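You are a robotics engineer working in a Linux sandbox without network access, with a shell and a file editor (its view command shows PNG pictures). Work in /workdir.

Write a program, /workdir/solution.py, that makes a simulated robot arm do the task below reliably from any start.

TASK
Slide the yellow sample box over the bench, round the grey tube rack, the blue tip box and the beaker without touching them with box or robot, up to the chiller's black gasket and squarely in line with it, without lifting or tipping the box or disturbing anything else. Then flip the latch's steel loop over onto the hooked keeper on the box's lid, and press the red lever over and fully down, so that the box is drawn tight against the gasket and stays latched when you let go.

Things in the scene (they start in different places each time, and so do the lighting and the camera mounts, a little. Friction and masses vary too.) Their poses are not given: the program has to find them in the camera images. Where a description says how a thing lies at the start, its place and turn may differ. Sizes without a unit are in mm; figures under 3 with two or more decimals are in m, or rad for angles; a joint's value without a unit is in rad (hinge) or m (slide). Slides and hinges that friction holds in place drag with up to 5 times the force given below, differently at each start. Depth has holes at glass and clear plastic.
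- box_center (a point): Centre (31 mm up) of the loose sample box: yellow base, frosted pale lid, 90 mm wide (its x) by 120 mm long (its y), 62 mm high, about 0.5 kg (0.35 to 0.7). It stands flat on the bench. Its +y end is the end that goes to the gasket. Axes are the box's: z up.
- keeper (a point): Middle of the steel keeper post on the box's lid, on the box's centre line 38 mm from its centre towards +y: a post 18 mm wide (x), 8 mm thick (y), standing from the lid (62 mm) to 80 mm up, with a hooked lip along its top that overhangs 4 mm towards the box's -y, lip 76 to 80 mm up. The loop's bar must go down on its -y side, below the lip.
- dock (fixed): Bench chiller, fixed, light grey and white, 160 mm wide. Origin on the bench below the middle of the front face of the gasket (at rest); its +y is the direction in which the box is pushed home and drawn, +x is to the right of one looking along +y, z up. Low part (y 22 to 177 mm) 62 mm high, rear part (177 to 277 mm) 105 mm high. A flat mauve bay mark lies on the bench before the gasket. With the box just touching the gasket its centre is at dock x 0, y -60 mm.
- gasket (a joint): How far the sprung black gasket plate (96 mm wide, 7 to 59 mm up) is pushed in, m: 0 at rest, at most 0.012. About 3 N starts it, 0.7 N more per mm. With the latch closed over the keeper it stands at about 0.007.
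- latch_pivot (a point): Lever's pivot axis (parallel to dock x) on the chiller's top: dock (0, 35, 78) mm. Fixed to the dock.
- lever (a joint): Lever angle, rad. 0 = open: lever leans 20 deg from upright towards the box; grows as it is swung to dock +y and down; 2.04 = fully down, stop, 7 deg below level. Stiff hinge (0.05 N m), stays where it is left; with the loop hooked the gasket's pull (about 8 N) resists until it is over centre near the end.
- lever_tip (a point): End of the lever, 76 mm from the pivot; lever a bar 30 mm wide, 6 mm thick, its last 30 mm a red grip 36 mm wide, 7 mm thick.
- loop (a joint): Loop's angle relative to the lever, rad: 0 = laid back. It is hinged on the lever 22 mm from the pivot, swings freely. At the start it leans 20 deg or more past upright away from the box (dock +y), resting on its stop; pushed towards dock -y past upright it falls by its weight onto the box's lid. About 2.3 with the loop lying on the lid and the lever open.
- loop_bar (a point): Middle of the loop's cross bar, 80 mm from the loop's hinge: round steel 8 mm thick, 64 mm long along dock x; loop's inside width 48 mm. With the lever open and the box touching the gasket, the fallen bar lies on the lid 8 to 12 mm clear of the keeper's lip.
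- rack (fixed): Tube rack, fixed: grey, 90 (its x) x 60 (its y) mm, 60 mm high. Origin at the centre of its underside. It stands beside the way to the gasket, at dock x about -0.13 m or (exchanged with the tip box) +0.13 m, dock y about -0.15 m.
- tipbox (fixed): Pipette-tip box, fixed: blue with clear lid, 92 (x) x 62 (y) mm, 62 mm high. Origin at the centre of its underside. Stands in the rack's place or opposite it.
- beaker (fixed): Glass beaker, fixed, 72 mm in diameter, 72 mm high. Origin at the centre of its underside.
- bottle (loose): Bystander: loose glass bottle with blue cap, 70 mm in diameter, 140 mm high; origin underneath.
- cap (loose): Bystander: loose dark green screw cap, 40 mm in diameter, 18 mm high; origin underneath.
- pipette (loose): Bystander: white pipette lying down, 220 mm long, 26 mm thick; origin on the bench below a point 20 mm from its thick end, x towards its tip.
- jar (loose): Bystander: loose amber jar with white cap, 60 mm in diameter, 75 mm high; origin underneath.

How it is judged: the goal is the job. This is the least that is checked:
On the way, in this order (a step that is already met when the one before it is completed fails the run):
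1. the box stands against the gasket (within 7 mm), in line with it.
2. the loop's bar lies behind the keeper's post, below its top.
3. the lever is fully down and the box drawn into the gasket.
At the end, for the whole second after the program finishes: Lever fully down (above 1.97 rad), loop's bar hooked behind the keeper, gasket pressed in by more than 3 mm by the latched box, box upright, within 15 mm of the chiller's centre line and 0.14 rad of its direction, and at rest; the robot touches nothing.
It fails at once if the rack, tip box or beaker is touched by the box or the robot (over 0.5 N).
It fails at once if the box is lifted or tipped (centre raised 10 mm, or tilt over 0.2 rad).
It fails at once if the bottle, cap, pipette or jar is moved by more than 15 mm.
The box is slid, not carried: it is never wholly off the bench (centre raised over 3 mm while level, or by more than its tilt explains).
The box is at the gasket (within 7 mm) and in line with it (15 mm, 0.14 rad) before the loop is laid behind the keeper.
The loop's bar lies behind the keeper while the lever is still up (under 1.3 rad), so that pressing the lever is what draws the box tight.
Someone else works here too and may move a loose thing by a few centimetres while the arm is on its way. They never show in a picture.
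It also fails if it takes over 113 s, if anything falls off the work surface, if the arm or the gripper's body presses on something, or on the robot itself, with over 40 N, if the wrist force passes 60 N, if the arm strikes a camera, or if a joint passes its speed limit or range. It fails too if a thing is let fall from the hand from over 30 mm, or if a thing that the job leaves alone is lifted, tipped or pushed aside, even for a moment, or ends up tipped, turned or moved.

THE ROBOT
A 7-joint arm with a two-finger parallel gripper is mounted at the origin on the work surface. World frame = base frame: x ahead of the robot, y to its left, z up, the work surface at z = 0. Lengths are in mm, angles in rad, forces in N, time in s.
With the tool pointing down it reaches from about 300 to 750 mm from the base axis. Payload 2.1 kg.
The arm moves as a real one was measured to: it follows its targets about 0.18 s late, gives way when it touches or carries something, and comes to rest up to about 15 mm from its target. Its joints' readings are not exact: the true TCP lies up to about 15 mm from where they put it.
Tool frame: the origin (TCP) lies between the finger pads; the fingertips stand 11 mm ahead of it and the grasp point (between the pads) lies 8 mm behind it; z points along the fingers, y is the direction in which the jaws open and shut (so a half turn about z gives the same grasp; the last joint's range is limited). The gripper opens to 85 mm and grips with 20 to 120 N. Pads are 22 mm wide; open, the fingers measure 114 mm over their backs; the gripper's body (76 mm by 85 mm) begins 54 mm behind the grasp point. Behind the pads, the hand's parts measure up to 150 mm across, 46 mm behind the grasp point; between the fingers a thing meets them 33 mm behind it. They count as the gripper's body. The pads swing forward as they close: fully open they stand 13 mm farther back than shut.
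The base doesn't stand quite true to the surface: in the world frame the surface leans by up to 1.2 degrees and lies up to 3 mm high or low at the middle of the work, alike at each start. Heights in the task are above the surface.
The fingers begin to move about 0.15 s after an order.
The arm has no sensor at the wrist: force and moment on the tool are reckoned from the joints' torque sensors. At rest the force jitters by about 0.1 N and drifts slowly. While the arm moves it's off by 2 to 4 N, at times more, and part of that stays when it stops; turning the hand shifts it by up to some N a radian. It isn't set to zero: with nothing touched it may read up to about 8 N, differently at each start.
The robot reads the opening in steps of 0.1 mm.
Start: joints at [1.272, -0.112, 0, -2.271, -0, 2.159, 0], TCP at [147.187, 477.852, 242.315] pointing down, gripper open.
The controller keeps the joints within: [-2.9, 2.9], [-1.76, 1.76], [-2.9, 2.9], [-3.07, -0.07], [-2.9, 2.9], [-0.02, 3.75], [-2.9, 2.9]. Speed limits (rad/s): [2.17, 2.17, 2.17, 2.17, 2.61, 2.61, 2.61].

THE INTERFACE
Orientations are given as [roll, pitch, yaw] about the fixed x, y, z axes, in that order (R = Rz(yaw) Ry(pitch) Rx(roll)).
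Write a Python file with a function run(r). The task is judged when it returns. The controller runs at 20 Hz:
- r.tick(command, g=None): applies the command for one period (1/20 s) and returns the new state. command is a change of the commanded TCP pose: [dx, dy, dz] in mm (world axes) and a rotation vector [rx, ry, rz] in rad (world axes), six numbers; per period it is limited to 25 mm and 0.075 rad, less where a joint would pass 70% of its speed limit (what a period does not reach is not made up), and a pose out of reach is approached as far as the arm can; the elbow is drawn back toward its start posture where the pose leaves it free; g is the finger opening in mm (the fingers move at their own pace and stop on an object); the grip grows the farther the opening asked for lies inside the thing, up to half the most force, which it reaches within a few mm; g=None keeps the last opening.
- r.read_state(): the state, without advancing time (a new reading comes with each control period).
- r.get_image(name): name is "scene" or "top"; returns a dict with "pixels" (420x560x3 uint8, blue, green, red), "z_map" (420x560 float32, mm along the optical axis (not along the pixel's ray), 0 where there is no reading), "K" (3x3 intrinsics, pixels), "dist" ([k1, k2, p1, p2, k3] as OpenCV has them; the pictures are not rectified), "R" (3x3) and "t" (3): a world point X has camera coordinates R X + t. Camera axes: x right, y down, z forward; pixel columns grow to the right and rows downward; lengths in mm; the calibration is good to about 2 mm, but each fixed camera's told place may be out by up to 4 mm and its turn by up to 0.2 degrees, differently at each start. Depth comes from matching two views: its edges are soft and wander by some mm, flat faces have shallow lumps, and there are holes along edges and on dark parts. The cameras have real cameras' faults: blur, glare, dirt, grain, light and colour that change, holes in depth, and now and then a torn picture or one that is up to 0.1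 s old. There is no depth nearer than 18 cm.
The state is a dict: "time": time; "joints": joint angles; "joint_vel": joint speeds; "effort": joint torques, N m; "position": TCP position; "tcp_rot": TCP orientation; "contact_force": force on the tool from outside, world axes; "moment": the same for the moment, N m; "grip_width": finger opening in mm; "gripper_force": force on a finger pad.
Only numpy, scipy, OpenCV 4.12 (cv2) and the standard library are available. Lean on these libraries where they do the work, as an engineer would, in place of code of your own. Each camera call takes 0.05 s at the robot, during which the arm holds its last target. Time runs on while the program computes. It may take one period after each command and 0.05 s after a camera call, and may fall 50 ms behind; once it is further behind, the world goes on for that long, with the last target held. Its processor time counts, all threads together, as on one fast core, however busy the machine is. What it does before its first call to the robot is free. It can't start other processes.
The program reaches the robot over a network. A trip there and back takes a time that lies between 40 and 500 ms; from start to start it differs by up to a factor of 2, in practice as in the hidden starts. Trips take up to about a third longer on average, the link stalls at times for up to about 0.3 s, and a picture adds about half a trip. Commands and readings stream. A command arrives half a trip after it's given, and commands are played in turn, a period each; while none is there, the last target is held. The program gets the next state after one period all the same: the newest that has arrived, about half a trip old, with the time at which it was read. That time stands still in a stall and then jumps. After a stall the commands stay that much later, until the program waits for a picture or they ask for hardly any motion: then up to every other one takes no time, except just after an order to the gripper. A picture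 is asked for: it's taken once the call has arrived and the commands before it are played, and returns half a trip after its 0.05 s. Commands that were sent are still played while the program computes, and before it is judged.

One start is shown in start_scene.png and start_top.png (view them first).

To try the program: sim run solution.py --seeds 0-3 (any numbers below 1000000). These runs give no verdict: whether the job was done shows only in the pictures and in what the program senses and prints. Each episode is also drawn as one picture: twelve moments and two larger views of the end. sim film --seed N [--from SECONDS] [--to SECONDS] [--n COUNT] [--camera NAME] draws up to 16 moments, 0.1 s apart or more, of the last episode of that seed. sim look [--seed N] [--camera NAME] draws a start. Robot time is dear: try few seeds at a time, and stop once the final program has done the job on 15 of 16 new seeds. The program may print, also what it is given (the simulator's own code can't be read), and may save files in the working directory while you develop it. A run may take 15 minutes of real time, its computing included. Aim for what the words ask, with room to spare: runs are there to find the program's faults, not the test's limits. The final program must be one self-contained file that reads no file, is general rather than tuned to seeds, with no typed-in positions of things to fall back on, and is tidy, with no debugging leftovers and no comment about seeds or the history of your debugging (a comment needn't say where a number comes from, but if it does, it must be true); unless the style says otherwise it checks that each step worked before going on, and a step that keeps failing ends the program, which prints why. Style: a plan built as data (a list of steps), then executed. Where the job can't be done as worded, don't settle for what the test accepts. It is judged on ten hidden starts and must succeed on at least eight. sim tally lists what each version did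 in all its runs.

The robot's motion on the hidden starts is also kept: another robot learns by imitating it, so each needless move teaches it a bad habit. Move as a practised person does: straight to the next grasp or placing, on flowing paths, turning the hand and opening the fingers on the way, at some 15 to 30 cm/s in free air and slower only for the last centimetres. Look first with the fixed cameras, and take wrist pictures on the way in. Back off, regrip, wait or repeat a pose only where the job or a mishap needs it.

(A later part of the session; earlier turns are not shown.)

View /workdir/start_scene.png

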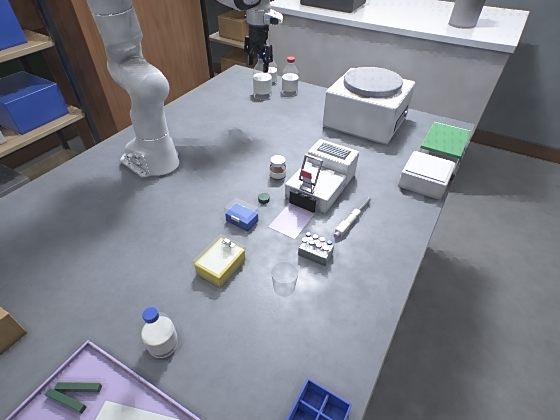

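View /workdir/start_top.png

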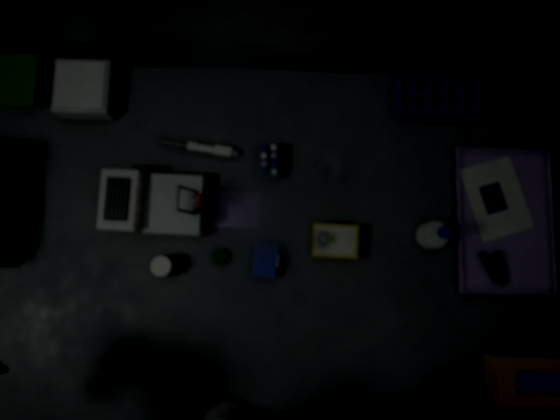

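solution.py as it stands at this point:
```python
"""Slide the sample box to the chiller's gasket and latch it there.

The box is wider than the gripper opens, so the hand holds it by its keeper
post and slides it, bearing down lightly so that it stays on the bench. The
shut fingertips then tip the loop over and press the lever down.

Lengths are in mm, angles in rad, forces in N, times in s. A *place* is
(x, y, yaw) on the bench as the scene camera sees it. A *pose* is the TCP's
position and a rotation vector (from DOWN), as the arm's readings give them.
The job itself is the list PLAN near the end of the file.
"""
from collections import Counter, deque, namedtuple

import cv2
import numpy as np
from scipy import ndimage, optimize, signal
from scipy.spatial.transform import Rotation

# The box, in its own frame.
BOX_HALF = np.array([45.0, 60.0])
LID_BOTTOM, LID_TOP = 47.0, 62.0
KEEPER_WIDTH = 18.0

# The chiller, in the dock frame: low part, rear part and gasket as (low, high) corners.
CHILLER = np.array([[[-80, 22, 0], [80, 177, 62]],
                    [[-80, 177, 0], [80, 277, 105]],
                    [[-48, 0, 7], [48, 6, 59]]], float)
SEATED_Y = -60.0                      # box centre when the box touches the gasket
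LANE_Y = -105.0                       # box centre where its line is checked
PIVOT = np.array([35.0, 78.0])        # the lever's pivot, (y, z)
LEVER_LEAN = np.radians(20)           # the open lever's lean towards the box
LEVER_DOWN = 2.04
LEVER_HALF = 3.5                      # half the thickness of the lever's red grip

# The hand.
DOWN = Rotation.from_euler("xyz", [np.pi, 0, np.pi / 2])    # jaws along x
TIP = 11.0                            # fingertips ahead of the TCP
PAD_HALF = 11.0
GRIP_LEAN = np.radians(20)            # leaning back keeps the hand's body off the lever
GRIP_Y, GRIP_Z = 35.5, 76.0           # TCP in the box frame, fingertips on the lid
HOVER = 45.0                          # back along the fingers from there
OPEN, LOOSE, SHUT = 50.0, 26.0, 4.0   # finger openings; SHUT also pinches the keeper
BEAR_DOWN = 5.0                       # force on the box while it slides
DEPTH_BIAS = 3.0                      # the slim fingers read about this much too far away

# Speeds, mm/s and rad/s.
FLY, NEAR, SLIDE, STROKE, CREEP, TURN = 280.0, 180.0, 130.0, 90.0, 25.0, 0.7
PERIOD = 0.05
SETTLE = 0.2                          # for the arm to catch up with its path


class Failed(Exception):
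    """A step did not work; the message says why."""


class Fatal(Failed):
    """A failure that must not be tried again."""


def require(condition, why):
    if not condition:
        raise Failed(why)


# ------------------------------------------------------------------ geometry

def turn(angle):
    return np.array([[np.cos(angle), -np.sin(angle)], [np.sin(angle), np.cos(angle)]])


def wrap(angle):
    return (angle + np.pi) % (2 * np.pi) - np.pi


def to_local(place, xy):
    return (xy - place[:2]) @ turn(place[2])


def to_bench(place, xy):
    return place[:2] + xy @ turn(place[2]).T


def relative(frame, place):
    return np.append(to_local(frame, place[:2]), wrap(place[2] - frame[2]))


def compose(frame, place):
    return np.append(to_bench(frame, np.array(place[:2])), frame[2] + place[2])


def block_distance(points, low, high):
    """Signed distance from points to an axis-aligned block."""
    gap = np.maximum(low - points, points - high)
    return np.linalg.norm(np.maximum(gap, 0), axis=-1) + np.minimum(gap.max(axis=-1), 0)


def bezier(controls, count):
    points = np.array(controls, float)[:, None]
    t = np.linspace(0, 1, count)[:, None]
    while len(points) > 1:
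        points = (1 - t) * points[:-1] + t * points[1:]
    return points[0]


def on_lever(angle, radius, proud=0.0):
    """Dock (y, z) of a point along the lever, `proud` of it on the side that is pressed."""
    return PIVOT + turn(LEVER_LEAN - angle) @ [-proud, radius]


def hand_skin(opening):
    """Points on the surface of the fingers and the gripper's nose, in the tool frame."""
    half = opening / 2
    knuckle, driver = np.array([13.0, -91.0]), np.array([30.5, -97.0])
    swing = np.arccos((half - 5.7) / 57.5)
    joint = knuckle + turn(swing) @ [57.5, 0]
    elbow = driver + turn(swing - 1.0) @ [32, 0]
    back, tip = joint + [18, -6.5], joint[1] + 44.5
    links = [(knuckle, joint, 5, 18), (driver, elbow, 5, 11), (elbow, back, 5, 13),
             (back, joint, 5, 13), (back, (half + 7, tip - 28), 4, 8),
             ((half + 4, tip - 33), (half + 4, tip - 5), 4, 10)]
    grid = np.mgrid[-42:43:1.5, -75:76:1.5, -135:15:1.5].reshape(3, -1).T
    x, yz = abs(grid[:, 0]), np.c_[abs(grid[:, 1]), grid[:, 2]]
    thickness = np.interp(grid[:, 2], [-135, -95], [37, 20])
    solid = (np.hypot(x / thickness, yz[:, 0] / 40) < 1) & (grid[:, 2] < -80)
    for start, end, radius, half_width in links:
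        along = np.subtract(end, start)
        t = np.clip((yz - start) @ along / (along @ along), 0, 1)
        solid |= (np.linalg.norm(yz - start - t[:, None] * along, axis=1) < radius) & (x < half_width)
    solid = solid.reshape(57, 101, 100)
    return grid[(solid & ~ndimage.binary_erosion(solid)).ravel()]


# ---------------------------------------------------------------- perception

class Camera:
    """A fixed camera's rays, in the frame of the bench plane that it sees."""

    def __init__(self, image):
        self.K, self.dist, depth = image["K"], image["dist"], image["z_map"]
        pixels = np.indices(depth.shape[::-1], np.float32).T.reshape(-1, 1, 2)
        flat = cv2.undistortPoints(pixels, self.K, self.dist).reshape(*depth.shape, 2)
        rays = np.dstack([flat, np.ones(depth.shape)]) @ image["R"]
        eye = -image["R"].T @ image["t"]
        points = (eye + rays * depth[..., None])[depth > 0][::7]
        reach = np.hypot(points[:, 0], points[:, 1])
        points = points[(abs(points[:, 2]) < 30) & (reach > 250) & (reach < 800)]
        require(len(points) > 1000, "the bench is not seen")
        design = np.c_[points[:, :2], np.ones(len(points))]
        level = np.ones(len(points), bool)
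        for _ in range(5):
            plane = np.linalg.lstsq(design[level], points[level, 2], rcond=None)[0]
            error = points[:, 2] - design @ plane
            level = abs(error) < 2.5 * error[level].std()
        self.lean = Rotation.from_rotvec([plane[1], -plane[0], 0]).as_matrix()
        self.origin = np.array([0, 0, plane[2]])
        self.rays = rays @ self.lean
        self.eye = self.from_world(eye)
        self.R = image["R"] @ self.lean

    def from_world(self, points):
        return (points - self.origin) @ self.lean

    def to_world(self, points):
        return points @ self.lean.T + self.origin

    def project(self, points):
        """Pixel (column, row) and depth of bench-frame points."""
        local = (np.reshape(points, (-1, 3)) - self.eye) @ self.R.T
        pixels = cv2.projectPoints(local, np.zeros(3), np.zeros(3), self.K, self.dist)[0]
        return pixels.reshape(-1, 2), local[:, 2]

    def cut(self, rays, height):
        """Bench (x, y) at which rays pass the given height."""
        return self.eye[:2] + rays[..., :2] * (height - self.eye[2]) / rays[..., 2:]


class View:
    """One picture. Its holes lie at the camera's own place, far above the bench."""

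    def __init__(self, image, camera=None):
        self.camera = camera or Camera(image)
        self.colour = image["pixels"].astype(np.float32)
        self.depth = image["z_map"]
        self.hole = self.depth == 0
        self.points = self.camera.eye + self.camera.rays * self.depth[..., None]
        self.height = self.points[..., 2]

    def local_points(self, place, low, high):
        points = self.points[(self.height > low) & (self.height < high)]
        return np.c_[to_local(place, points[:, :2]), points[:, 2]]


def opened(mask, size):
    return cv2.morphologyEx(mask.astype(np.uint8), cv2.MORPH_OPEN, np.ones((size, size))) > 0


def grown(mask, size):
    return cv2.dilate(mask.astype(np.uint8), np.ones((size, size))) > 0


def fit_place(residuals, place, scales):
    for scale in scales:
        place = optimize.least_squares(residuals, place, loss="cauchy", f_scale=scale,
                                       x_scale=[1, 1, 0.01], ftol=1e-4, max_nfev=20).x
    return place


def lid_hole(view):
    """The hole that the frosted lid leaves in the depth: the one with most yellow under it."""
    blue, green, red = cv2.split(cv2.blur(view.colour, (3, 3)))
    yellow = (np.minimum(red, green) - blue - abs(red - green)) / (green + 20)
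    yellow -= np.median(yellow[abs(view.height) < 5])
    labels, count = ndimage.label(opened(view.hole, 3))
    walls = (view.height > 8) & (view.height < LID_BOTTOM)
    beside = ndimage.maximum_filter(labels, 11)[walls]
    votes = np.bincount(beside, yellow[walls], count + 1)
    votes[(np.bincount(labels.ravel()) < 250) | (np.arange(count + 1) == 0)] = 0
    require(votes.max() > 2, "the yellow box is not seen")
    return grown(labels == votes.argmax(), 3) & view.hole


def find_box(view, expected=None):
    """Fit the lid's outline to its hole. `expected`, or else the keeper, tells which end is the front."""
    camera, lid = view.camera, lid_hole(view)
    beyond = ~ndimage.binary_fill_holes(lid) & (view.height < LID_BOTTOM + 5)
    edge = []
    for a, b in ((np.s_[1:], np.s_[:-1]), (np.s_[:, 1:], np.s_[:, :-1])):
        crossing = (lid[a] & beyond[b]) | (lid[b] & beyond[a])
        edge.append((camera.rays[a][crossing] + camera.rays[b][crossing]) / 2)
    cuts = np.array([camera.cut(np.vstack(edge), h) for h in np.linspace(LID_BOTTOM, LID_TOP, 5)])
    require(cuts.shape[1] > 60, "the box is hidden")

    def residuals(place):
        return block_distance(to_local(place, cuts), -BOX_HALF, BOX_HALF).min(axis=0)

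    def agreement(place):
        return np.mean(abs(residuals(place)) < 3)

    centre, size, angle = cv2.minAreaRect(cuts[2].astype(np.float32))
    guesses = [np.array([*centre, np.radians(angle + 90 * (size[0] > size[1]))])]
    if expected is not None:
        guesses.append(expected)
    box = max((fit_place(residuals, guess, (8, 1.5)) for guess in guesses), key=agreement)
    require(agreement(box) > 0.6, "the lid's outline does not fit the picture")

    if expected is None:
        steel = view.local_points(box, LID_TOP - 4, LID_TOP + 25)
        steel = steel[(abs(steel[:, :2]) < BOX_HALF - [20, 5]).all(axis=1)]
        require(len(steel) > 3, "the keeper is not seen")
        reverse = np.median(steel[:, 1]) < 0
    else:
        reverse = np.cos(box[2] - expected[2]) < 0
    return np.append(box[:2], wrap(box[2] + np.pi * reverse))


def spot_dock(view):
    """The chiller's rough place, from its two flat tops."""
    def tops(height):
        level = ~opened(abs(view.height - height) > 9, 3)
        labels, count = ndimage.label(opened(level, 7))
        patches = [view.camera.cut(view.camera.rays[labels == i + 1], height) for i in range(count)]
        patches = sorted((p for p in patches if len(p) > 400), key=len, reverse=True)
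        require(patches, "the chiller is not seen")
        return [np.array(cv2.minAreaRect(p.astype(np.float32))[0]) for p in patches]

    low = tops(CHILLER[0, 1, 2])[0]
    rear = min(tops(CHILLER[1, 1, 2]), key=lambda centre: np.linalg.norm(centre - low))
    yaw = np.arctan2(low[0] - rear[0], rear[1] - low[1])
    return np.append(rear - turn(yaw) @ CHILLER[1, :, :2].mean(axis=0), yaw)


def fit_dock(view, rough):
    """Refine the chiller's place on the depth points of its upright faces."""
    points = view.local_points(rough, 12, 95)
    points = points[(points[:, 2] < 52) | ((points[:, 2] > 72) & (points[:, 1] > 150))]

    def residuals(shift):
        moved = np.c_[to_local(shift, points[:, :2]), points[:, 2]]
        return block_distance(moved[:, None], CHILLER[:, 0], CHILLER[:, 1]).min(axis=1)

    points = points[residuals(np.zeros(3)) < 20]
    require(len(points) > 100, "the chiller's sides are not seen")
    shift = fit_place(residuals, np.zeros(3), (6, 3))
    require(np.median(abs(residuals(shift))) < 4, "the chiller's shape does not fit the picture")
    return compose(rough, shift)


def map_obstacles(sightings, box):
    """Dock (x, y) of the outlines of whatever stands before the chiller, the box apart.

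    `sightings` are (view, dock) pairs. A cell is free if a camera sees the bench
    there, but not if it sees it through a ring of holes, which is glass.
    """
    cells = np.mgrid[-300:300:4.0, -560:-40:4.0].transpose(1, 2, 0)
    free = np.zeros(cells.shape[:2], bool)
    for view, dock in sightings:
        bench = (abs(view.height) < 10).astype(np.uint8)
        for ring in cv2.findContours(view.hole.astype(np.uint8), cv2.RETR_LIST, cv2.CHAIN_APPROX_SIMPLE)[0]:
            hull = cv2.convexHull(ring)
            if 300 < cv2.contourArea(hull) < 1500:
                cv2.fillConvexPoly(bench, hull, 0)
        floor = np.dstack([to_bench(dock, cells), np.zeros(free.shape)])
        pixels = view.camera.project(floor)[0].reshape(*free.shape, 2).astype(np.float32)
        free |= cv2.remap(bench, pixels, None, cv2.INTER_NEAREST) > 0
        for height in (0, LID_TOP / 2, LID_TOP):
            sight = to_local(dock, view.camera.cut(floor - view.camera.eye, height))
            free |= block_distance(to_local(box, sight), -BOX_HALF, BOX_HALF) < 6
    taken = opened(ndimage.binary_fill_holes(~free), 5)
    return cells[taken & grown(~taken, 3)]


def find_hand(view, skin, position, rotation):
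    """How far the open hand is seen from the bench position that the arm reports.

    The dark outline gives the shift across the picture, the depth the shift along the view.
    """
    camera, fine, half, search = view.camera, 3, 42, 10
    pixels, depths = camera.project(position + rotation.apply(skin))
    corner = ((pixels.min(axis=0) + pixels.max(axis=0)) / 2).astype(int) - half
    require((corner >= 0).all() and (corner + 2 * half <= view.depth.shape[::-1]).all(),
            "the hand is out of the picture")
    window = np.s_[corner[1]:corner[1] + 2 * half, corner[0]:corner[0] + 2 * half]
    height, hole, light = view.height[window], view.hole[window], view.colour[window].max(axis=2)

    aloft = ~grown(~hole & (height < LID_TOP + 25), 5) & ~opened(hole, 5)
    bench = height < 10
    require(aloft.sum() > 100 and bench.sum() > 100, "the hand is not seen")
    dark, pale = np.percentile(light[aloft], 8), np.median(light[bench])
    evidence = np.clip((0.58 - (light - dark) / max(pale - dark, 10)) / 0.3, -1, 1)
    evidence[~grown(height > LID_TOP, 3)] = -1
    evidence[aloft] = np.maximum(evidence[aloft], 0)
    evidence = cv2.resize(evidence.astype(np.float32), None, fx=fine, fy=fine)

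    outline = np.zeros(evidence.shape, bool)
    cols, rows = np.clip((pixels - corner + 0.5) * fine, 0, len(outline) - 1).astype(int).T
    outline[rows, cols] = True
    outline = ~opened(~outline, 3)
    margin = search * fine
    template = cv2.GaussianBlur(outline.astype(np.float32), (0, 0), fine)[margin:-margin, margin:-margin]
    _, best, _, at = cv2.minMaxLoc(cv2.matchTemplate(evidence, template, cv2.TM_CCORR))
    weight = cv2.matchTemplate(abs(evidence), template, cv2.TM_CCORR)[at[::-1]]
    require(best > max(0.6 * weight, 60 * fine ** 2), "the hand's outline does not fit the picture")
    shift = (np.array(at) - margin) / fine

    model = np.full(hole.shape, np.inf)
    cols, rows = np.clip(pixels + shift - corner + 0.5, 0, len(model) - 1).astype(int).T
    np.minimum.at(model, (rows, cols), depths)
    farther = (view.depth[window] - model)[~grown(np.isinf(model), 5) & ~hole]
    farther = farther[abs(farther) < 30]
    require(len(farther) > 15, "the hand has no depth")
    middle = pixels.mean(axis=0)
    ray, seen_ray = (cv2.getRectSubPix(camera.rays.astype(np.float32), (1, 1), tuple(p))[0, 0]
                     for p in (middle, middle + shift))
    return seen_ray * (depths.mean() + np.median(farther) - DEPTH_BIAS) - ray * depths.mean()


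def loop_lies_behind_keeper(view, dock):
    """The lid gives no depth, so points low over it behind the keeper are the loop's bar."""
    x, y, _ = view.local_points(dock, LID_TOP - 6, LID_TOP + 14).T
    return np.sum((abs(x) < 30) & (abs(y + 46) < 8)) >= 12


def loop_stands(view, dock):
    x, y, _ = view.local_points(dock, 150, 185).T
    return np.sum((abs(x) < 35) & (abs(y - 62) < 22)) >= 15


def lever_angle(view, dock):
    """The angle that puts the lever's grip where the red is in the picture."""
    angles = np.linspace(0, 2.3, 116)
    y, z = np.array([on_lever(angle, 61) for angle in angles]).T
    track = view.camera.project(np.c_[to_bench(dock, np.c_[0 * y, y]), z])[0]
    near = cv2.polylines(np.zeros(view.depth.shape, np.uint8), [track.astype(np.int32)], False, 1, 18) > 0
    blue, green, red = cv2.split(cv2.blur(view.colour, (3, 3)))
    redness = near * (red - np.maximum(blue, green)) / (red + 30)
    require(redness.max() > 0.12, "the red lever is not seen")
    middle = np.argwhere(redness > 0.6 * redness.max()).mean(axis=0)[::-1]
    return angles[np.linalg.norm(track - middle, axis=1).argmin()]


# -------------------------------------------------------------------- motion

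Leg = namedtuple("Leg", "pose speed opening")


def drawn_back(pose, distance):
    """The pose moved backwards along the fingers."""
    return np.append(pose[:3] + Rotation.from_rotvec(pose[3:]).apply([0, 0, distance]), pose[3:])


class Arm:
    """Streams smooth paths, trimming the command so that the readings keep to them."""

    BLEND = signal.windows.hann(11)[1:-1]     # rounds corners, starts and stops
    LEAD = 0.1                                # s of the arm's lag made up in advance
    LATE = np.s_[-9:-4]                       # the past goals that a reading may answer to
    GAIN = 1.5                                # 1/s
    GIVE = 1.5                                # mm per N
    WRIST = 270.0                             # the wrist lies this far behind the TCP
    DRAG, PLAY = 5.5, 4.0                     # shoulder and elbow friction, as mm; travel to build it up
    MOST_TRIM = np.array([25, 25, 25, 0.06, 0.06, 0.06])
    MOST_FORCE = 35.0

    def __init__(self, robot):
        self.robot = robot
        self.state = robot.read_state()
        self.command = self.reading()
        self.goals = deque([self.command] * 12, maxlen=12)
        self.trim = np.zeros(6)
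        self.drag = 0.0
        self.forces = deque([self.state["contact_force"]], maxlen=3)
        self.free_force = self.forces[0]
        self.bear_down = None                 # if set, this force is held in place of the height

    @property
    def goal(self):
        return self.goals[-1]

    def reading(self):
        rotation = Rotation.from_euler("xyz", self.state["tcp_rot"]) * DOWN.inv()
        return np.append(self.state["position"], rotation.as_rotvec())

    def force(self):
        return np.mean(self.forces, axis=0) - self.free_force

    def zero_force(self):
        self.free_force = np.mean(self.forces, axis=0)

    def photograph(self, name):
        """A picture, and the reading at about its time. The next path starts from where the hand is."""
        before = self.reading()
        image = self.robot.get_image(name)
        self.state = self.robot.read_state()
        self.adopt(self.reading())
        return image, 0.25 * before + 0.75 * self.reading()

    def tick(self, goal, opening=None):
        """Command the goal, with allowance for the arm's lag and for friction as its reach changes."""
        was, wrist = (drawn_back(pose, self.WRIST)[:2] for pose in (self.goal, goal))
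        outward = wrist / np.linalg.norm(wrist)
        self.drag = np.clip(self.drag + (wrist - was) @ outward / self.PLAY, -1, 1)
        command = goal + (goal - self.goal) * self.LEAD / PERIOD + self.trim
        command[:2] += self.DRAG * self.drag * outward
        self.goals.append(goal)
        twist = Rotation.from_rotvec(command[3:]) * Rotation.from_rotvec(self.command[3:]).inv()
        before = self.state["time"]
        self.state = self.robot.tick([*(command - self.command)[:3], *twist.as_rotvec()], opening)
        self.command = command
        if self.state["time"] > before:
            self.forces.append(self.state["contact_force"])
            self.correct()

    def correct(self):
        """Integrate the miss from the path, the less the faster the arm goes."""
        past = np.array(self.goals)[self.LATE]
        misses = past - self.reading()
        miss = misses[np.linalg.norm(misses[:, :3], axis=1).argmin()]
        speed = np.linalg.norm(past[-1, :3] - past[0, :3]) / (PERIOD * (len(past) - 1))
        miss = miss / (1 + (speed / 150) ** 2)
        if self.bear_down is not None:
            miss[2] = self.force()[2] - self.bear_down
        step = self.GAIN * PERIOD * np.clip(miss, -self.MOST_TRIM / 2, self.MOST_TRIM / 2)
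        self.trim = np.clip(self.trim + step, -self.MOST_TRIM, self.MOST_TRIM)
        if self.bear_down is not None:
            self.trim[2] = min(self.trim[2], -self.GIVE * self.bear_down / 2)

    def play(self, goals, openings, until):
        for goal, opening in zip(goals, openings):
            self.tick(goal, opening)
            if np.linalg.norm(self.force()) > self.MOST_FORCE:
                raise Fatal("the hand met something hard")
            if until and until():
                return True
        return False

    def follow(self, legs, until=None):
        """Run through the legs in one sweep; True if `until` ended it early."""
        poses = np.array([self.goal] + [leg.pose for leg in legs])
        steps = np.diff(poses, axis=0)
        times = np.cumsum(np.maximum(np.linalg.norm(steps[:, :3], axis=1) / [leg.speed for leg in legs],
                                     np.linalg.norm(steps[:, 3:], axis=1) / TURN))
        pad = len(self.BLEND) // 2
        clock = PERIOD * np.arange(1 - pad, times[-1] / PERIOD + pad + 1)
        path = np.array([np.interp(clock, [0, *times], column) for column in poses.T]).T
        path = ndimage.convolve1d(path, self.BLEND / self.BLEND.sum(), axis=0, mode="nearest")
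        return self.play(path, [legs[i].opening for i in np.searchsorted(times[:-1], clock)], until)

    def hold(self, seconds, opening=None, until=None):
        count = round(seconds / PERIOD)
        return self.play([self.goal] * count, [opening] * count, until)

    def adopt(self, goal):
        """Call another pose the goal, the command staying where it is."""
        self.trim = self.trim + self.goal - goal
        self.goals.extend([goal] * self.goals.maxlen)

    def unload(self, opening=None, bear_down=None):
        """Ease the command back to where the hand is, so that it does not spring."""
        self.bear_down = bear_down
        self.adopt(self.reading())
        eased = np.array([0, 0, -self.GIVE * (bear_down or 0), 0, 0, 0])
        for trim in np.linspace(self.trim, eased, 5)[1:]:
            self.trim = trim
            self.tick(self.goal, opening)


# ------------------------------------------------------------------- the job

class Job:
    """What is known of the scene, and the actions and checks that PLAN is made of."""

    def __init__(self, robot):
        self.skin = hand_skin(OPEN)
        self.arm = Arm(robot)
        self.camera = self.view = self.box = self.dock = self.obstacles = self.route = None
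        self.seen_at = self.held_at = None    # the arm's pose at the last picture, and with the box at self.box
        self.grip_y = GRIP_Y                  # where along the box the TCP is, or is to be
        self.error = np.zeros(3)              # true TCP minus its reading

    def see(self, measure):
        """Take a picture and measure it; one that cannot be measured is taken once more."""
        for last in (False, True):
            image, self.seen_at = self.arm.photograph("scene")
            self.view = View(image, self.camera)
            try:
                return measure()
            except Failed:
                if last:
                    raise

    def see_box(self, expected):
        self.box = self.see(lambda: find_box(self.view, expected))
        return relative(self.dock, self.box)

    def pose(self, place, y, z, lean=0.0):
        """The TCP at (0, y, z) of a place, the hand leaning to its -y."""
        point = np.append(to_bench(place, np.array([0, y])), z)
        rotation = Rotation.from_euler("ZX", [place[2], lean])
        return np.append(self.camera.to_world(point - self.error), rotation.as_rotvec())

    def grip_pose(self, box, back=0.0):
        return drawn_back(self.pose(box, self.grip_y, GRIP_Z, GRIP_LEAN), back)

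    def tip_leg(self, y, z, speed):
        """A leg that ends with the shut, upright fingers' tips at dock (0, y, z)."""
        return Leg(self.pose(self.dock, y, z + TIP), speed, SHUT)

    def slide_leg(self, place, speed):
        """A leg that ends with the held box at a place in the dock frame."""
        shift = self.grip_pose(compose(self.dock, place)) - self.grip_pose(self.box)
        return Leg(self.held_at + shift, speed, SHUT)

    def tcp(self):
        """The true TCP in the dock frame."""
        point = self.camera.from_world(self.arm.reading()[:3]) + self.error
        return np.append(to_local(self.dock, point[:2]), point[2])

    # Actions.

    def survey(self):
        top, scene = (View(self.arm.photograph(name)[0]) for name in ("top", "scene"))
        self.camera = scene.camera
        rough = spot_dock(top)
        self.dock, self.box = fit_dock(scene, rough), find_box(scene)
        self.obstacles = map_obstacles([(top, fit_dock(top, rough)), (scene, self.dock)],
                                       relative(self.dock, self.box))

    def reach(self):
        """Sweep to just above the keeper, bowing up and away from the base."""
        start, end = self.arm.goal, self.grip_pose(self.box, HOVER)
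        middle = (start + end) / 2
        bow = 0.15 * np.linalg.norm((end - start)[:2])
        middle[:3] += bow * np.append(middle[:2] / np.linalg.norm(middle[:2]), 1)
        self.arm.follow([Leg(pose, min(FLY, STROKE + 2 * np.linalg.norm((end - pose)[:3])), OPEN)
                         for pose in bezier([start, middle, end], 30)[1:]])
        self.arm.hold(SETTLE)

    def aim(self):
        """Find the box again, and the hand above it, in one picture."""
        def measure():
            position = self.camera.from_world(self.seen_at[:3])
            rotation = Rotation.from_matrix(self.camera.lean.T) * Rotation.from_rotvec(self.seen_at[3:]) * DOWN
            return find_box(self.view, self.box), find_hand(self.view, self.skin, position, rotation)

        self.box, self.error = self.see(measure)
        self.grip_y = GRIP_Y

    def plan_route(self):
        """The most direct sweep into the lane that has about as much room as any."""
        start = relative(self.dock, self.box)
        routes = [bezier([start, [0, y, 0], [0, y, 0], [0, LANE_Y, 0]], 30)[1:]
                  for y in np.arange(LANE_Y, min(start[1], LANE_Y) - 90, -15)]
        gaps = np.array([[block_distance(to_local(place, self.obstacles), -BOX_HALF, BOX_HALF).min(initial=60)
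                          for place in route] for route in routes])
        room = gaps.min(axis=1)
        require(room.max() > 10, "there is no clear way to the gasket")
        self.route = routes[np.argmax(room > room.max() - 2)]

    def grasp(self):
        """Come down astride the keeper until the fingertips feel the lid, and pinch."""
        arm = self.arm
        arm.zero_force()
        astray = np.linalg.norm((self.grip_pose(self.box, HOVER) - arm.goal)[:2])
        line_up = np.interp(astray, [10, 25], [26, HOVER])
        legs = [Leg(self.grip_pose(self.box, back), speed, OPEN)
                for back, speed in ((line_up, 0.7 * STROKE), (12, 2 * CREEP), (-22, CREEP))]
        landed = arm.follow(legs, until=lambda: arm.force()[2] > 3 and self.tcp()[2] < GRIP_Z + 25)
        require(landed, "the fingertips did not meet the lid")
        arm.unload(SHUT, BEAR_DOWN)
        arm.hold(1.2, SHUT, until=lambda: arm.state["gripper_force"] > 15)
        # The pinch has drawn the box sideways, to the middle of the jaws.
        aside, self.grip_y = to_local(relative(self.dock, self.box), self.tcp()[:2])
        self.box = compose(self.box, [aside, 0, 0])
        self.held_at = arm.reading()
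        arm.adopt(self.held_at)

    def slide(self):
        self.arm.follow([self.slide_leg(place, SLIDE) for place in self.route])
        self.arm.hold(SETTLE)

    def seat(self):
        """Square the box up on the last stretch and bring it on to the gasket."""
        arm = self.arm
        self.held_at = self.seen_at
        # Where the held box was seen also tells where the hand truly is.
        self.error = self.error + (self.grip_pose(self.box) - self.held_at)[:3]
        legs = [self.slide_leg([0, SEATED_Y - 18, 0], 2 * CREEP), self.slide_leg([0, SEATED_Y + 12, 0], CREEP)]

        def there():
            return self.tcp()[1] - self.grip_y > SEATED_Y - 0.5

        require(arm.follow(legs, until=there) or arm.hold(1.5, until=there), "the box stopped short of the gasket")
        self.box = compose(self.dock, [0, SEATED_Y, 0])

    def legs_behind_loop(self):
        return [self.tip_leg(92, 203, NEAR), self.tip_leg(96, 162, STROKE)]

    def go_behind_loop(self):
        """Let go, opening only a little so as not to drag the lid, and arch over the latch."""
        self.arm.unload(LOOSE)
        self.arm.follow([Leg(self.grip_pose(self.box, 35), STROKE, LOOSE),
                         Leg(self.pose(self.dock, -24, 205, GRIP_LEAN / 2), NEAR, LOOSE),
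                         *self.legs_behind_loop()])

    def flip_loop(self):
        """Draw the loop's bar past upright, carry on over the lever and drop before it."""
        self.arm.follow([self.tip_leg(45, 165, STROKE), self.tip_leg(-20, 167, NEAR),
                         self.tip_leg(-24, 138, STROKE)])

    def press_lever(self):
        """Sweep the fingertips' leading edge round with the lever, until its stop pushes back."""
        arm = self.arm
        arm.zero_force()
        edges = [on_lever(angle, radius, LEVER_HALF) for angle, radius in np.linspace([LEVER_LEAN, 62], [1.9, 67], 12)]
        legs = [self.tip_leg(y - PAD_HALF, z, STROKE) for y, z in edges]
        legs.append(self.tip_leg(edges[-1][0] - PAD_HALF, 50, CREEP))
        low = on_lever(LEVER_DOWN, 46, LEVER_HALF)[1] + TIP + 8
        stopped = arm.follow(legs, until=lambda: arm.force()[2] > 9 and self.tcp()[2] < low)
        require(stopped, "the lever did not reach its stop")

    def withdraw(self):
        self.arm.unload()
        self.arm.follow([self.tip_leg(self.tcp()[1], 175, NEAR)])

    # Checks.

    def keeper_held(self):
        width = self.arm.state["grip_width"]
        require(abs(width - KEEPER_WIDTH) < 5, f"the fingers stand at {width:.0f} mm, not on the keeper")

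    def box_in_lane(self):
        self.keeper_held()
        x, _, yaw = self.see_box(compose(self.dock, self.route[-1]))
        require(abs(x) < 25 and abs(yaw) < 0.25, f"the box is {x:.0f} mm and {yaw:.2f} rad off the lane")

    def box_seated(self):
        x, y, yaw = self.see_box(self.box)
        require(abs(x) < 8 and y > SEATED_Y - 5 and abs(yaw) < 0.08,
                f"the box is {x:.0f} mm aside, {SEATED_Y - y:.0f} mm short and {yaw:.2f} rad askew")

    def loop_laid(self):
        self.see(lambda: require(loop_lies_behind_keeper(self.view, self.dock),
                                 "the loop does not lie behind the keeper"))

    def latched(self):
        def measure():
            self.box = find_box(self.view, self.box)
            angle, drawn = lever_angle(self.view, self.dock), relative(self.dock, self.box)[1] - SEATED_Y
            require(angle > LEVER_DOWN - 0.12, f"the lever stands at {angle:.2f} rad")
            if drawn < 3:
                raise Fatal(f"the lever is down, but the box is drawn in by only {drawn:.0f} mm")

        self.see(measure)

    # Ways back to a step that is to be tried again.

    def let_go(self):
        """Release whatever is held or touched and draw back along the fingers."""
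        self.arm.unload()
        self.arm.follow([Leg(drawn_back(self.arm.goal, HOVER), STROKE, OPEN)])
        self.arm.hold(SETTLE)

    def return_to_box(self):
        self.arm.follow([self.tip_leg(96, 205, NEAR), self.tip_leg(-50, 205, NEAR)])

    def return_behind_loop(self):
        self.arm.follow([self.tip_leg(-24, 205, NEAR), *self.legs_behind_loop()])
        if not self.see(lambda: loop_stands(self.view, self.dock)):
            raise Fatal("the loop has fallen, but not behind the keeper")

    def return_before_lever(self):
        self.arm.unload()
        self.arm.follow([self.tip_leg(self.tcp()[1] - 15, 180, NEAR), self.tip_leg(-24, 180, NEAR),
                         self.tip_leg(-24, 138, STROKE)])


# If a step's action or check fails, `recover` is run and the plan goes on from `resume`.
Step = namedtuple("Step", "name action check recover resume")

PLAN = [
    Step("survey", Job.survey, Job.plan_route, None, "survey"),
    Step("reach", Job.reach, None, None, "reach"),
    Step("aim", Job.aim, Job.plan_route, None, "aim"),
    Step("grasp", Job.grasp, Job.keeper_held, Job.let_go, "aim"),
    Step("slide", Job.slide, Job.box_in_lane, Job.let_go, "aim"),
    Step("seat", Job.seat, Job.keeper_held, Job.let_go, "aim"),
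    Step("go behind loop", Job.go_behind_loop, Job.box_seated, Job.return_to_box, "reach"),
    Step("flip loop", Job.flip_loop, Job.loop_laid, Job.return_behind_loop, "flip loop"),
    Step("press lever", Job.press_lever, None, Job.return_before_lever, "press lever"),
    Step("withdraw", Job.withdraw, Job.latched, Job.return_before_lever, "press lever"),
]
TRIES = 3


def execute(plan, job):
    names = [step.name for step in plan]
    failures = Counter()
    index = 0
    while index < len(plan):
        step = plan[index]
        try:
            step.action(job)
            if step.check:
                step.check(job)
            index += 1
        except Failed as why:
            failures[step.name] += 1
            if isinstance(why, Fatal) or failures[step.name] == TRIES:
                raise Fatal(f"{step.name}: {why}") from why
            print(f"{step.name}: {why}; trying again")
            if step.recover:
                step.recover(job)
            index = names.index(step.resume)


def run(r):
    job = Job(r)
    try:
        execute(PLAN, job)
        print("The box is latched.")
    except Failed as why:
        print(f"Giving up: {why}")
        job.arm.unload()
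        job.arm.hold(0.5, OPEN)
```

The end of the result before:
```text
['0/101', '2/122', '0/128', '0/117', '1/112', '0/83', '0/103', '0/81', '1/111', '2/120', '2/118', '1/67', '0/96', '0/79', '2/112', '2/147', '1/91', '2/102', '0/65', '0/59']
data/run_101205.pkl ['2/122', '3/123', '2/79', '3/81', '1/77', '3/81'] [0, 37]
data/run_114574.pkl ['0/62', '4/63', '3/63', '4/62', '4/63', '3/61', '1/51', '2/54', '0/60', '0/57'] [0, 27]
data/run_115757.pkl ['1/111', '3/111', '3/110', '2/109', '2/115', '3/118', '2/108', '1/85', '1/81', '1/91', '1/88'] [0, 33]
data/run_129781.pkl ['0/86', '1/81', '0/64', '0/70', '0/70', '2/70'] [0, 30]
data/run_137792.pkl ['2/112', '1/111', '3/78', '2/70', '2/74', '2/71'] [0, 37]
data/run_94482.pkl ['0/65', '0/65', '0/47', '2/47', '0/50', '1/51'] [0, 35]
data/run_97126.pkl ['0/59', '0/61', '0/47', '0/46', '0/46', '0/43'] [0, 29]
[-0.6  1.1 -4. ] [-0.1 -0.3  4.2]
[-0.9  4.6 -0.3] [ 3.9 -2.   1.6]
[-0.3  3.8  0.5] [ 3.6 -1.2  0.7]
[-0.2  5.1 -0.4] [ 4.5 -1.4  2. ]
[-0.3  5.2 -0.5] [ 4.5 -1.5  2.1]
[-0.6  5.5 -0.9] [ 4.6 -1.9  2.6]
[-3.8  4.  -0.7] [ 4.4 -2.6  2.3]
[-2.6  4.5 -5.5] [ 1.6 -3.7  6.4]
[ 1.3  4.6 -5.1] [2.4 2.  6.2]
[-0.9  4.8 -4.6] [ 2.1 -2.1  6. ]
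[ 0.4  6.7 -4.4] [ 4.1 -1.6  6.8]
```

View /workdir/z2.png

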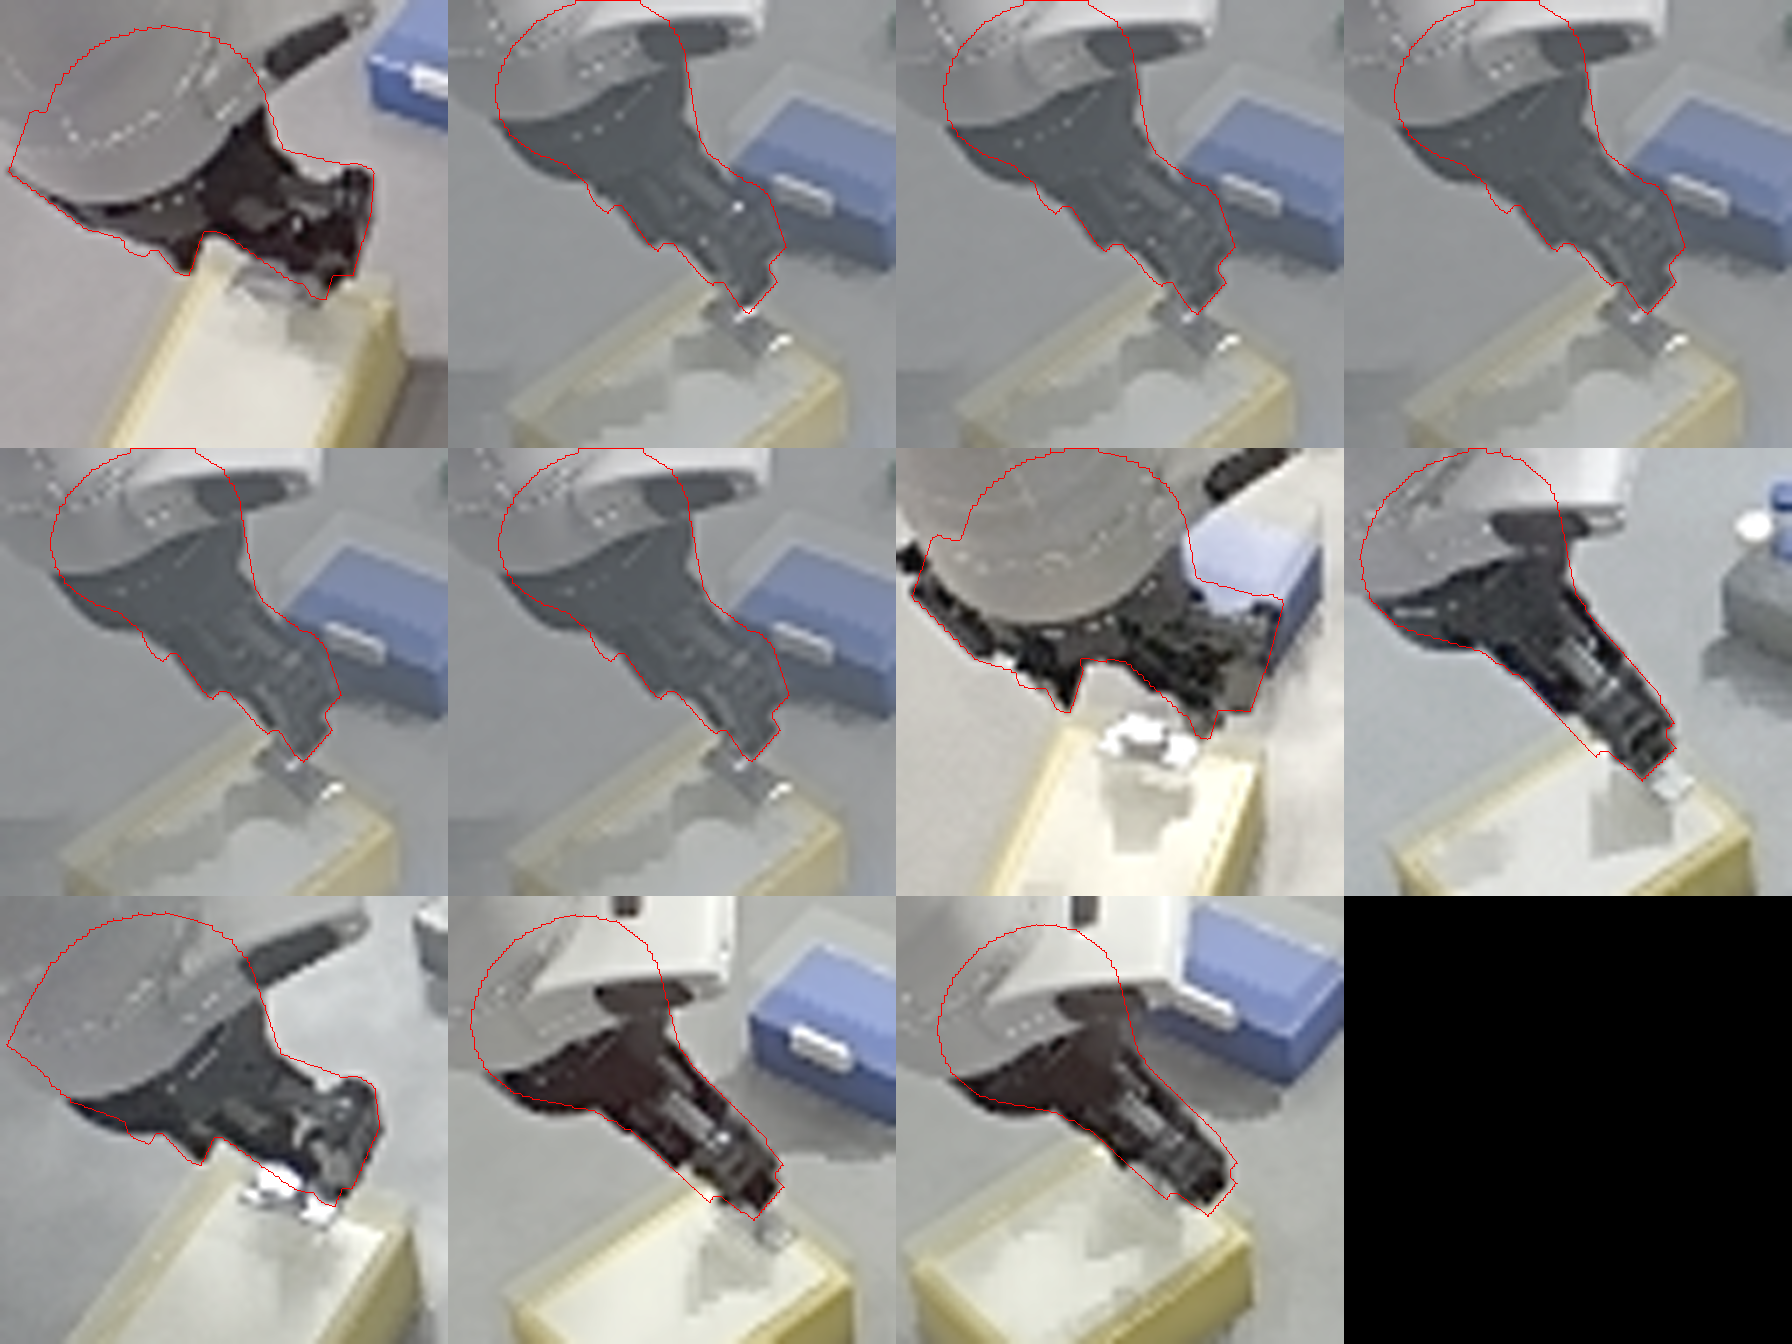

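```bash
cd /workdir; sed -i 's/votes.max() > 2,/votes.max() > 8,/' solution.py; cat > fault.py <<'E'
exec(open('/workdir/rec.py').read())
def once(name,before=None,after=None):
    i=[s.name for s in PLAN].index(name);f=PLAN[i].action;n=[0]
    def g(job):
        n[0]+=1
        if n[0]==1 and before: before(job)
        try: f(job)
        finally:
            if n[0]==1 and after: after(job)
    g.__name__=f.__name__;PLAN[i]=PLAN[i]._replace(action=g)
def shift(attr,d):
    return lambda job:setattr(job,attr,getattr(job,attr)+np.array(d))
once('reach',shift('box',[30,-30,.15]))
once('grasp',shift('box',[0,-25,0]))
once('seat',shift('box',[0,12,0]))
once('flip loop',shift('error',[0,0,-40]),shift('error',[0,0,40]))
once('press lever',shift('error',[0,0,-30]),shift('error',[0,0,30]))
E
sim run fault.py --seeds 22; sim run rec.py --seeds 23-25
```

```text
seed 22: ran (48.84 s, 0.28 s of it while the program computed)
  peaks (forces smoothed over 0.04 s; joint_speed as a share of its limit): {'wrist_N': 19.77, 'joint_speed': 0.53}
  printed:
      5.2 reach           box [ -68.67 -352.48    0.32] tcp [ -73.7 -328.   117.1] err [0. 0. 0.] F [-0.3  0.6  0.1] w 50.0
      5.9 aim             box [ -96.61 -321.77    0.14] tcp [ -77.2 -330.7  104.8] err [-6.3  5.4 -7.2] F [-0.3  0.6  0.1] w 50.0
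      9.4 grasp           box [ -98.34 -346.8     0.14] tcp [-104.8 -302.4   75.4] err [-6.3  5.4 -7.2] F [ 2.1 -1.9  9.8] w 17.0
     12.9 box_in_lane     box [ 11.06 -63.55   0.06] tcp [ 10.9 -41.   76. ] err [-6.3  5.4 -7.2] F [ 0.2 -3.7  7.5] w 14.8
     12.9 seat            box [  0. -60.   0.] tcp [ 7.7 -2.7 76.6] err [-11.4  43.4  -6.7] F [ 1.4 -3.2  6.8] w 14.8
     16.1 box_seated      box [  8.37 -64.08   0.07] tcp [ -6.8  98.9 189.2] err [-11.4  43.4  -6.7] F [-0.4 -0.6  1.6] w 4.0
    go behind loop: the box is 8 mm aside, 4 mm short and 0.07 rad askew; trying again
     17.5 return_to_box   box [  8.37 -64.08   0.07] tcp [  8.4 -28.3 202.1] err [-11.4  43.4  -6.7] F [-0.2 -1.1 -0. ] w 4.0
     18.8 reach           box [  8.37 -64.08   0.07] tcp [  3.1 -39.8 113. ] err [-11.4  43.4  -6.7] F [ 0.1 -1.4 -0.1] w 50.0
     19.4 aim             box [  8.22 -63.35   0.05] tcp [ 13.  -75.5 112.5] err [-5.5  3.5 -6.7] F [ 0.1 -1.4 -0.1] w 50.0
     22.7 grasp           box [  8.94 -63.32   0.05] tcp [  7.1 -26.1  76.5] err [-5.5  3.5 -6.7] F [ 2.4 -0.4  6.5] w 16.2
     24.2 box_in_lane     box [  -9.39 -103.59   -0.01] tcp [ -4.1 -68.   76.3] err [-5.5  3.5 -6.7] F [0.6 3.7 8. ] w 16.2
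     26.5 seat            box [  0. -60.   0.] tcp [  0.  -22.6  76.1] err [-11.2   1.3  -7. ] F [-3.5 -7.1  8.1] w 16.2
     29.6 box_seated      box [  1.42 -60.53   0.  ] tcp [  0.1  94.9 173.8] err [-11.2   1.3  -7. ] F [-0.4  0.9  2.1] w 4.0
     32.4 loop_laid       box [  1.42 -60.53   0.  ] tcp [ -5.3 -28.7 190.2] err [-11.2   1.3  -7. ] F [-0.  -0.4  1.1] w 4.0
    flip loop: the loop does not lie behind the keeper; trying again
     34.6 return_behind_loop box [  1.42 -60.53   0.  ] tcp [  1.5  97.8 172.3] err [-11.2   1.3  -7. ] F [-0.2  0.6  2.1] w 4.0
     36.8 loop_laid       box [  1.42 -60.53   0.  ] tcp [ -4.1 -27.  149.1] err [-11.2   1.3  -7. ] F [-0.4 -1.2  0.8] w 4.0
     40.3 press_lever     box [  1.42 -60.53   0.  ] tcp [ 0.  91.2 96.2] err [-11.2   1.3  -7. ] F [ 0.4  1.9 -0.2] w 4.0
    press lever: the lever did not reach its stop; trying again
     42.5 return_before_lever box [  1.42 -60.53   0.  ] tcp [ -0.7 -32.8 184.9] err [-11.2   1.3  -7. ] F [0.9 1.1 0.6] w 4.0
     45.4 press_lever     box [  1.42 -60.53   0.  ] tcp [ -1.1 103.9  86.6] err [-11.2   1.3  -7. ] F [-2.5  0.5  9. ] w 4.0
    lever 2.0199999999999996
     47.3 latched         box [  1.21 -54.37  -0.01] tcp [  5.9 105.2 190.2] err [-11.2   1.3  -7. ] F [-1.   0.3 -2.4] w 4.0
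    The box is latched.
    saved 91115
seed 22 drawn, picture: /workdir/pics/film_31_22.png
1 run
seed 23: ran (37.48 s, 0.2 s of it while the program computed)
  peaks (forces smoothed over 0.04 s; joint_speed as a share of its limit): {'wrist_N': 25.28, 'joint_speed': 0.58}
  printed:
      4.8 reach           box [ -88.27 -329.09   -0.14] tcp [ -87.1 -309.7  117.4] err [0. 0. 0.] F [-1.4  0.9  0.3] w 50.0
      5.3 aim             box [ -88.41 -329.12   -0.14] tcp [ -84.4 -303.6  105.1] err [-3.2  5.8 -5.1] F [-1.4  0.9  0.3] w 50.0
      8.2 grasp           box [ -85.96 -329.46   -0.14] tcp [ -80.1 -287.5   75.2] err [-3.2  5.8 -5.1] F [ 2.5 -0.8  7.8] w 16.2
     11.5 box_in_lane     box [  8.6  -77.36   0.03] tcp [ 10.7 -36.6  76.2] err [-3.2  5.8 -5.1] F [ 0.2 -1.5  7.9] w 16.2
     13.3 seat            box [  0. -60.   0.] tcp [ -3.8 -18.1  76.2] err [-6.6 16.  -5. ] F [ 1.  -1.4  5.3] w 16.2
     16.7 box_seated      box [ -4.09 -66.16  -0.03] tcp [ -4.2 104.5 179.1] err [-6.6 16.  -5. ] F [0.7 1.3 0.4] w 4.0
    go behind loop: the box is -4 mm aside, 6 mm short and -0.03 rad askew; trying again
     18.1 return_to_box   box [ -4.09 -66.16  -0.03] tcp [  1.5 -24.9 215.3] err [-6.6 16.  -5. ] F [ 0.9  1.3 -0.4] w 4.0
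     19.4 reach           box [ -4.09 -66.16  -0.03] tcp [-11.3 -39.9 118.6] err [-6.6 16.  -5. ] F [ 0.8  0.5 -0.2] w 50.0
     19.8 aim             box [ -4.37 -66.26  -0.02] tcp [ -6.5 -52.5 119. ] err [-4.1 -0.5 -1.5] F [ 0.8  0.5 -0.2] w 50.0
     22.3 grasp           box [  0.47 -66.37  -0.02] tcp [  1.3 -29.5  79.6] err [-4.1 -0.5 -1.5] F [-2.4 -1.  12.2] w 17.0
     23.8 box_in_lane     box [  -7.25 -103.62    0.  ] tcp [ -3.  -71.   79.6] err [-4.1 -0.5 -1.5] F [0.  1.8 7.7] w 16.1
     25.9 seat            box [  0. -60.   0.] tcp [ -0.3 -23.5  76.6] err [-8.5  1.6 -5.1] F [-3.2 -6.1  6.2] w 16.1
     29.1 box_seated      box [  1.26 -62.05  -0.01] tcp [ -2.6  95.1 171.7] err [-8.5  1.6 -5.1] F [-0.8  1.1  1. ] w 4.0
     31.3 loop_laid       box [  1.26 -62.05  -0.01] tcp [ -7.  -30.6 150.8] err [-8.5  1.6 -5.1] F [ 0.  -1.5  1.2] w 4.0
     34.4 press_lever     box [  1.26 -62.05  -0.01] tcp [ 2.7 97.6 88. ] err [-8.5  1.6 -5.1] F [-2.8 -1.8  9.7] w 4.0
    lever 2.0399999999999996
     36.0 latched         box [  1.01 -54.48  -0.02] tcp [  1.9  97.7 189.9] err [-8.5  1.6 -5.1] F [-0.2  2.2 -3.4] w 4.0
    The box is latched.
    saved 123811
seed 24: ran (25.33 s, 0.28 s of it while the program computed)
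  peaks (forces smoothed over 0.04 s; joint_speed as a share of its limit): {'wrist_N': 26.88, 'joint_speed': 0.6}
  printed:
      5.3 reach           box [ -92.59 -346.06   -0.21] tcp [ -85.7 -329.5  114.5] err [0. 0. 0.] F [-1.3  0.4 -0.4] w 50.0
      5.8 aim             box [ -92.19 -346.32   -0.21] tcp [ -85.5 -327.6   97. ] err [-2.6  5.1 -9.8] F [-1.3  0.4 -0.4] w 50.0
      8.5 grasp           box [ -92.04 -346.35   -0.21] tcp [ -83.1 -303.9   74.8] err [-2.6  5.1 -9.8] F [ 1.3 -1.3  6.5] w 16.2
     11.8 box_in_lane     box [ -3.62 -95.95   0.03] tcp [  1.7 -53.1  75.6] err [-2.6  5.1 -9.8] F [ 0.4 -3.1  7.4] w 16.2
     13.5 seat            box [ -0. -60.   0.] tcp [ -1.2 -15.7  76.3] err [-9.8  7.4 -9.3] F [-0.8 -3.3  5.1] w 16.2
     16.7 box_seated      box [ -1.44 -61.04   0.  ] tcp [  1.1  95.3 173.7] err [-9.8  7.4 -9.3] F [-0.3 -0.4  1.5] w 4.0
     18.9 loop_laid       box [ -1.44 -61.04   0.  ] tcp [ -6.  -32.  149.3] err [-9.8  7.4 -9.3] F [ 0.1 -1.2  0. ] w 4.0
     22.0 press_lever     box [ -1.44 -61.04   0.  ] tcp [ 4.1 97.5 89.2] err [-9.8  7.4 -9.3] F [-3.4 -2.5  9.4] w 4.0
    lever 2.0199999999999996
     23.8 latched         box [ -1.82 -53.93  -0.  ] tcp [  0.7  97.1 190.9] err [-9.8  7.4 -9.3] F [-0.1  0.6 -1.2] w 4.0
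    The box is latched.
    saved 101103
seed 25: ran (25.53 s, 0.27 s of it while the program computed)
  peaks (forces smoothed over 0.04 s; joint_speed as a share of its limit): {'wrist_N': 23.29, 'joint_speed': 0.63}
  printed:
      5.3 reach           box [-117.03 -368.64    0.15] tcp [-118.4 -347.5  114.9] err [0. 0. 0.] F [-0.8  0.6  1.3] w 50.0
      5.9 aim             box [-116.84 -368.24    0.15] tcp [-117.4 -351.7  100.9] err [-1.9  1.7 -8. ] F [-0.8  0.6  1.3] w 50.0
      8.9 grasp           box [-116.43 -368.18    0.15] tcp [-122.7 -325.4   74. ] err [-1.9  1.7 -8. ] F [-0.1 -1.8  5.4] w 16.2
     12.6 box_in_lane     box [  6.37 -85.97  -0.01] tcp [  8.8 -39.8  74.4] err [-1.9  1.7 -8. ] F [-0.2 -2.7  7. ] w 16.2
     14.1 seat            box [  0. -60.   0.] tcp [ -3.4 -17.   76. ] err [-6.3  4.5 -6.4] F [-1.  -1.7  5.7] w 16.2
     17.3 box_seated      box [ -3.73 -60.23   0.01] tcp [ -1.9  94.9 173.5] err [-6.3  4.5 -6.4] F [-0.7  0.6  1.6] w 4.0
     19.5 loop_laid       box [ -3.73 -60.23   0.01] tcp [ -2.1 -30.4 148.6] err [-6.3  4.5 -6.4] F [ 0.  -1.1  1.4] w 4.0
     22.4 press_lever     box [ -3.73 -60.23   0.01] tcp [ 2.5 96.4 88.8] err [-6.3  4.5 -6.4] F [-4.2 -2.   9.1] w 4.0
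    lever 2.0399999999999996
     24.0 latched         box [ -3.83 -54.03   0.  ] tcp [  0.   98.6 190.8] err [-6.3  4.5 -6.4] F [ 0.1  1.7 -1.9] w 4.0
    The box is latched.
    saved 97536
seed 23 drawn, picture: /workdir/pics/film_34_23.png
seed 24 drawn, picture: /workdir/pics/film_34_24.png
seed 25 drawn, picture: /workdir/pics/film_34_25.png
3 run
```

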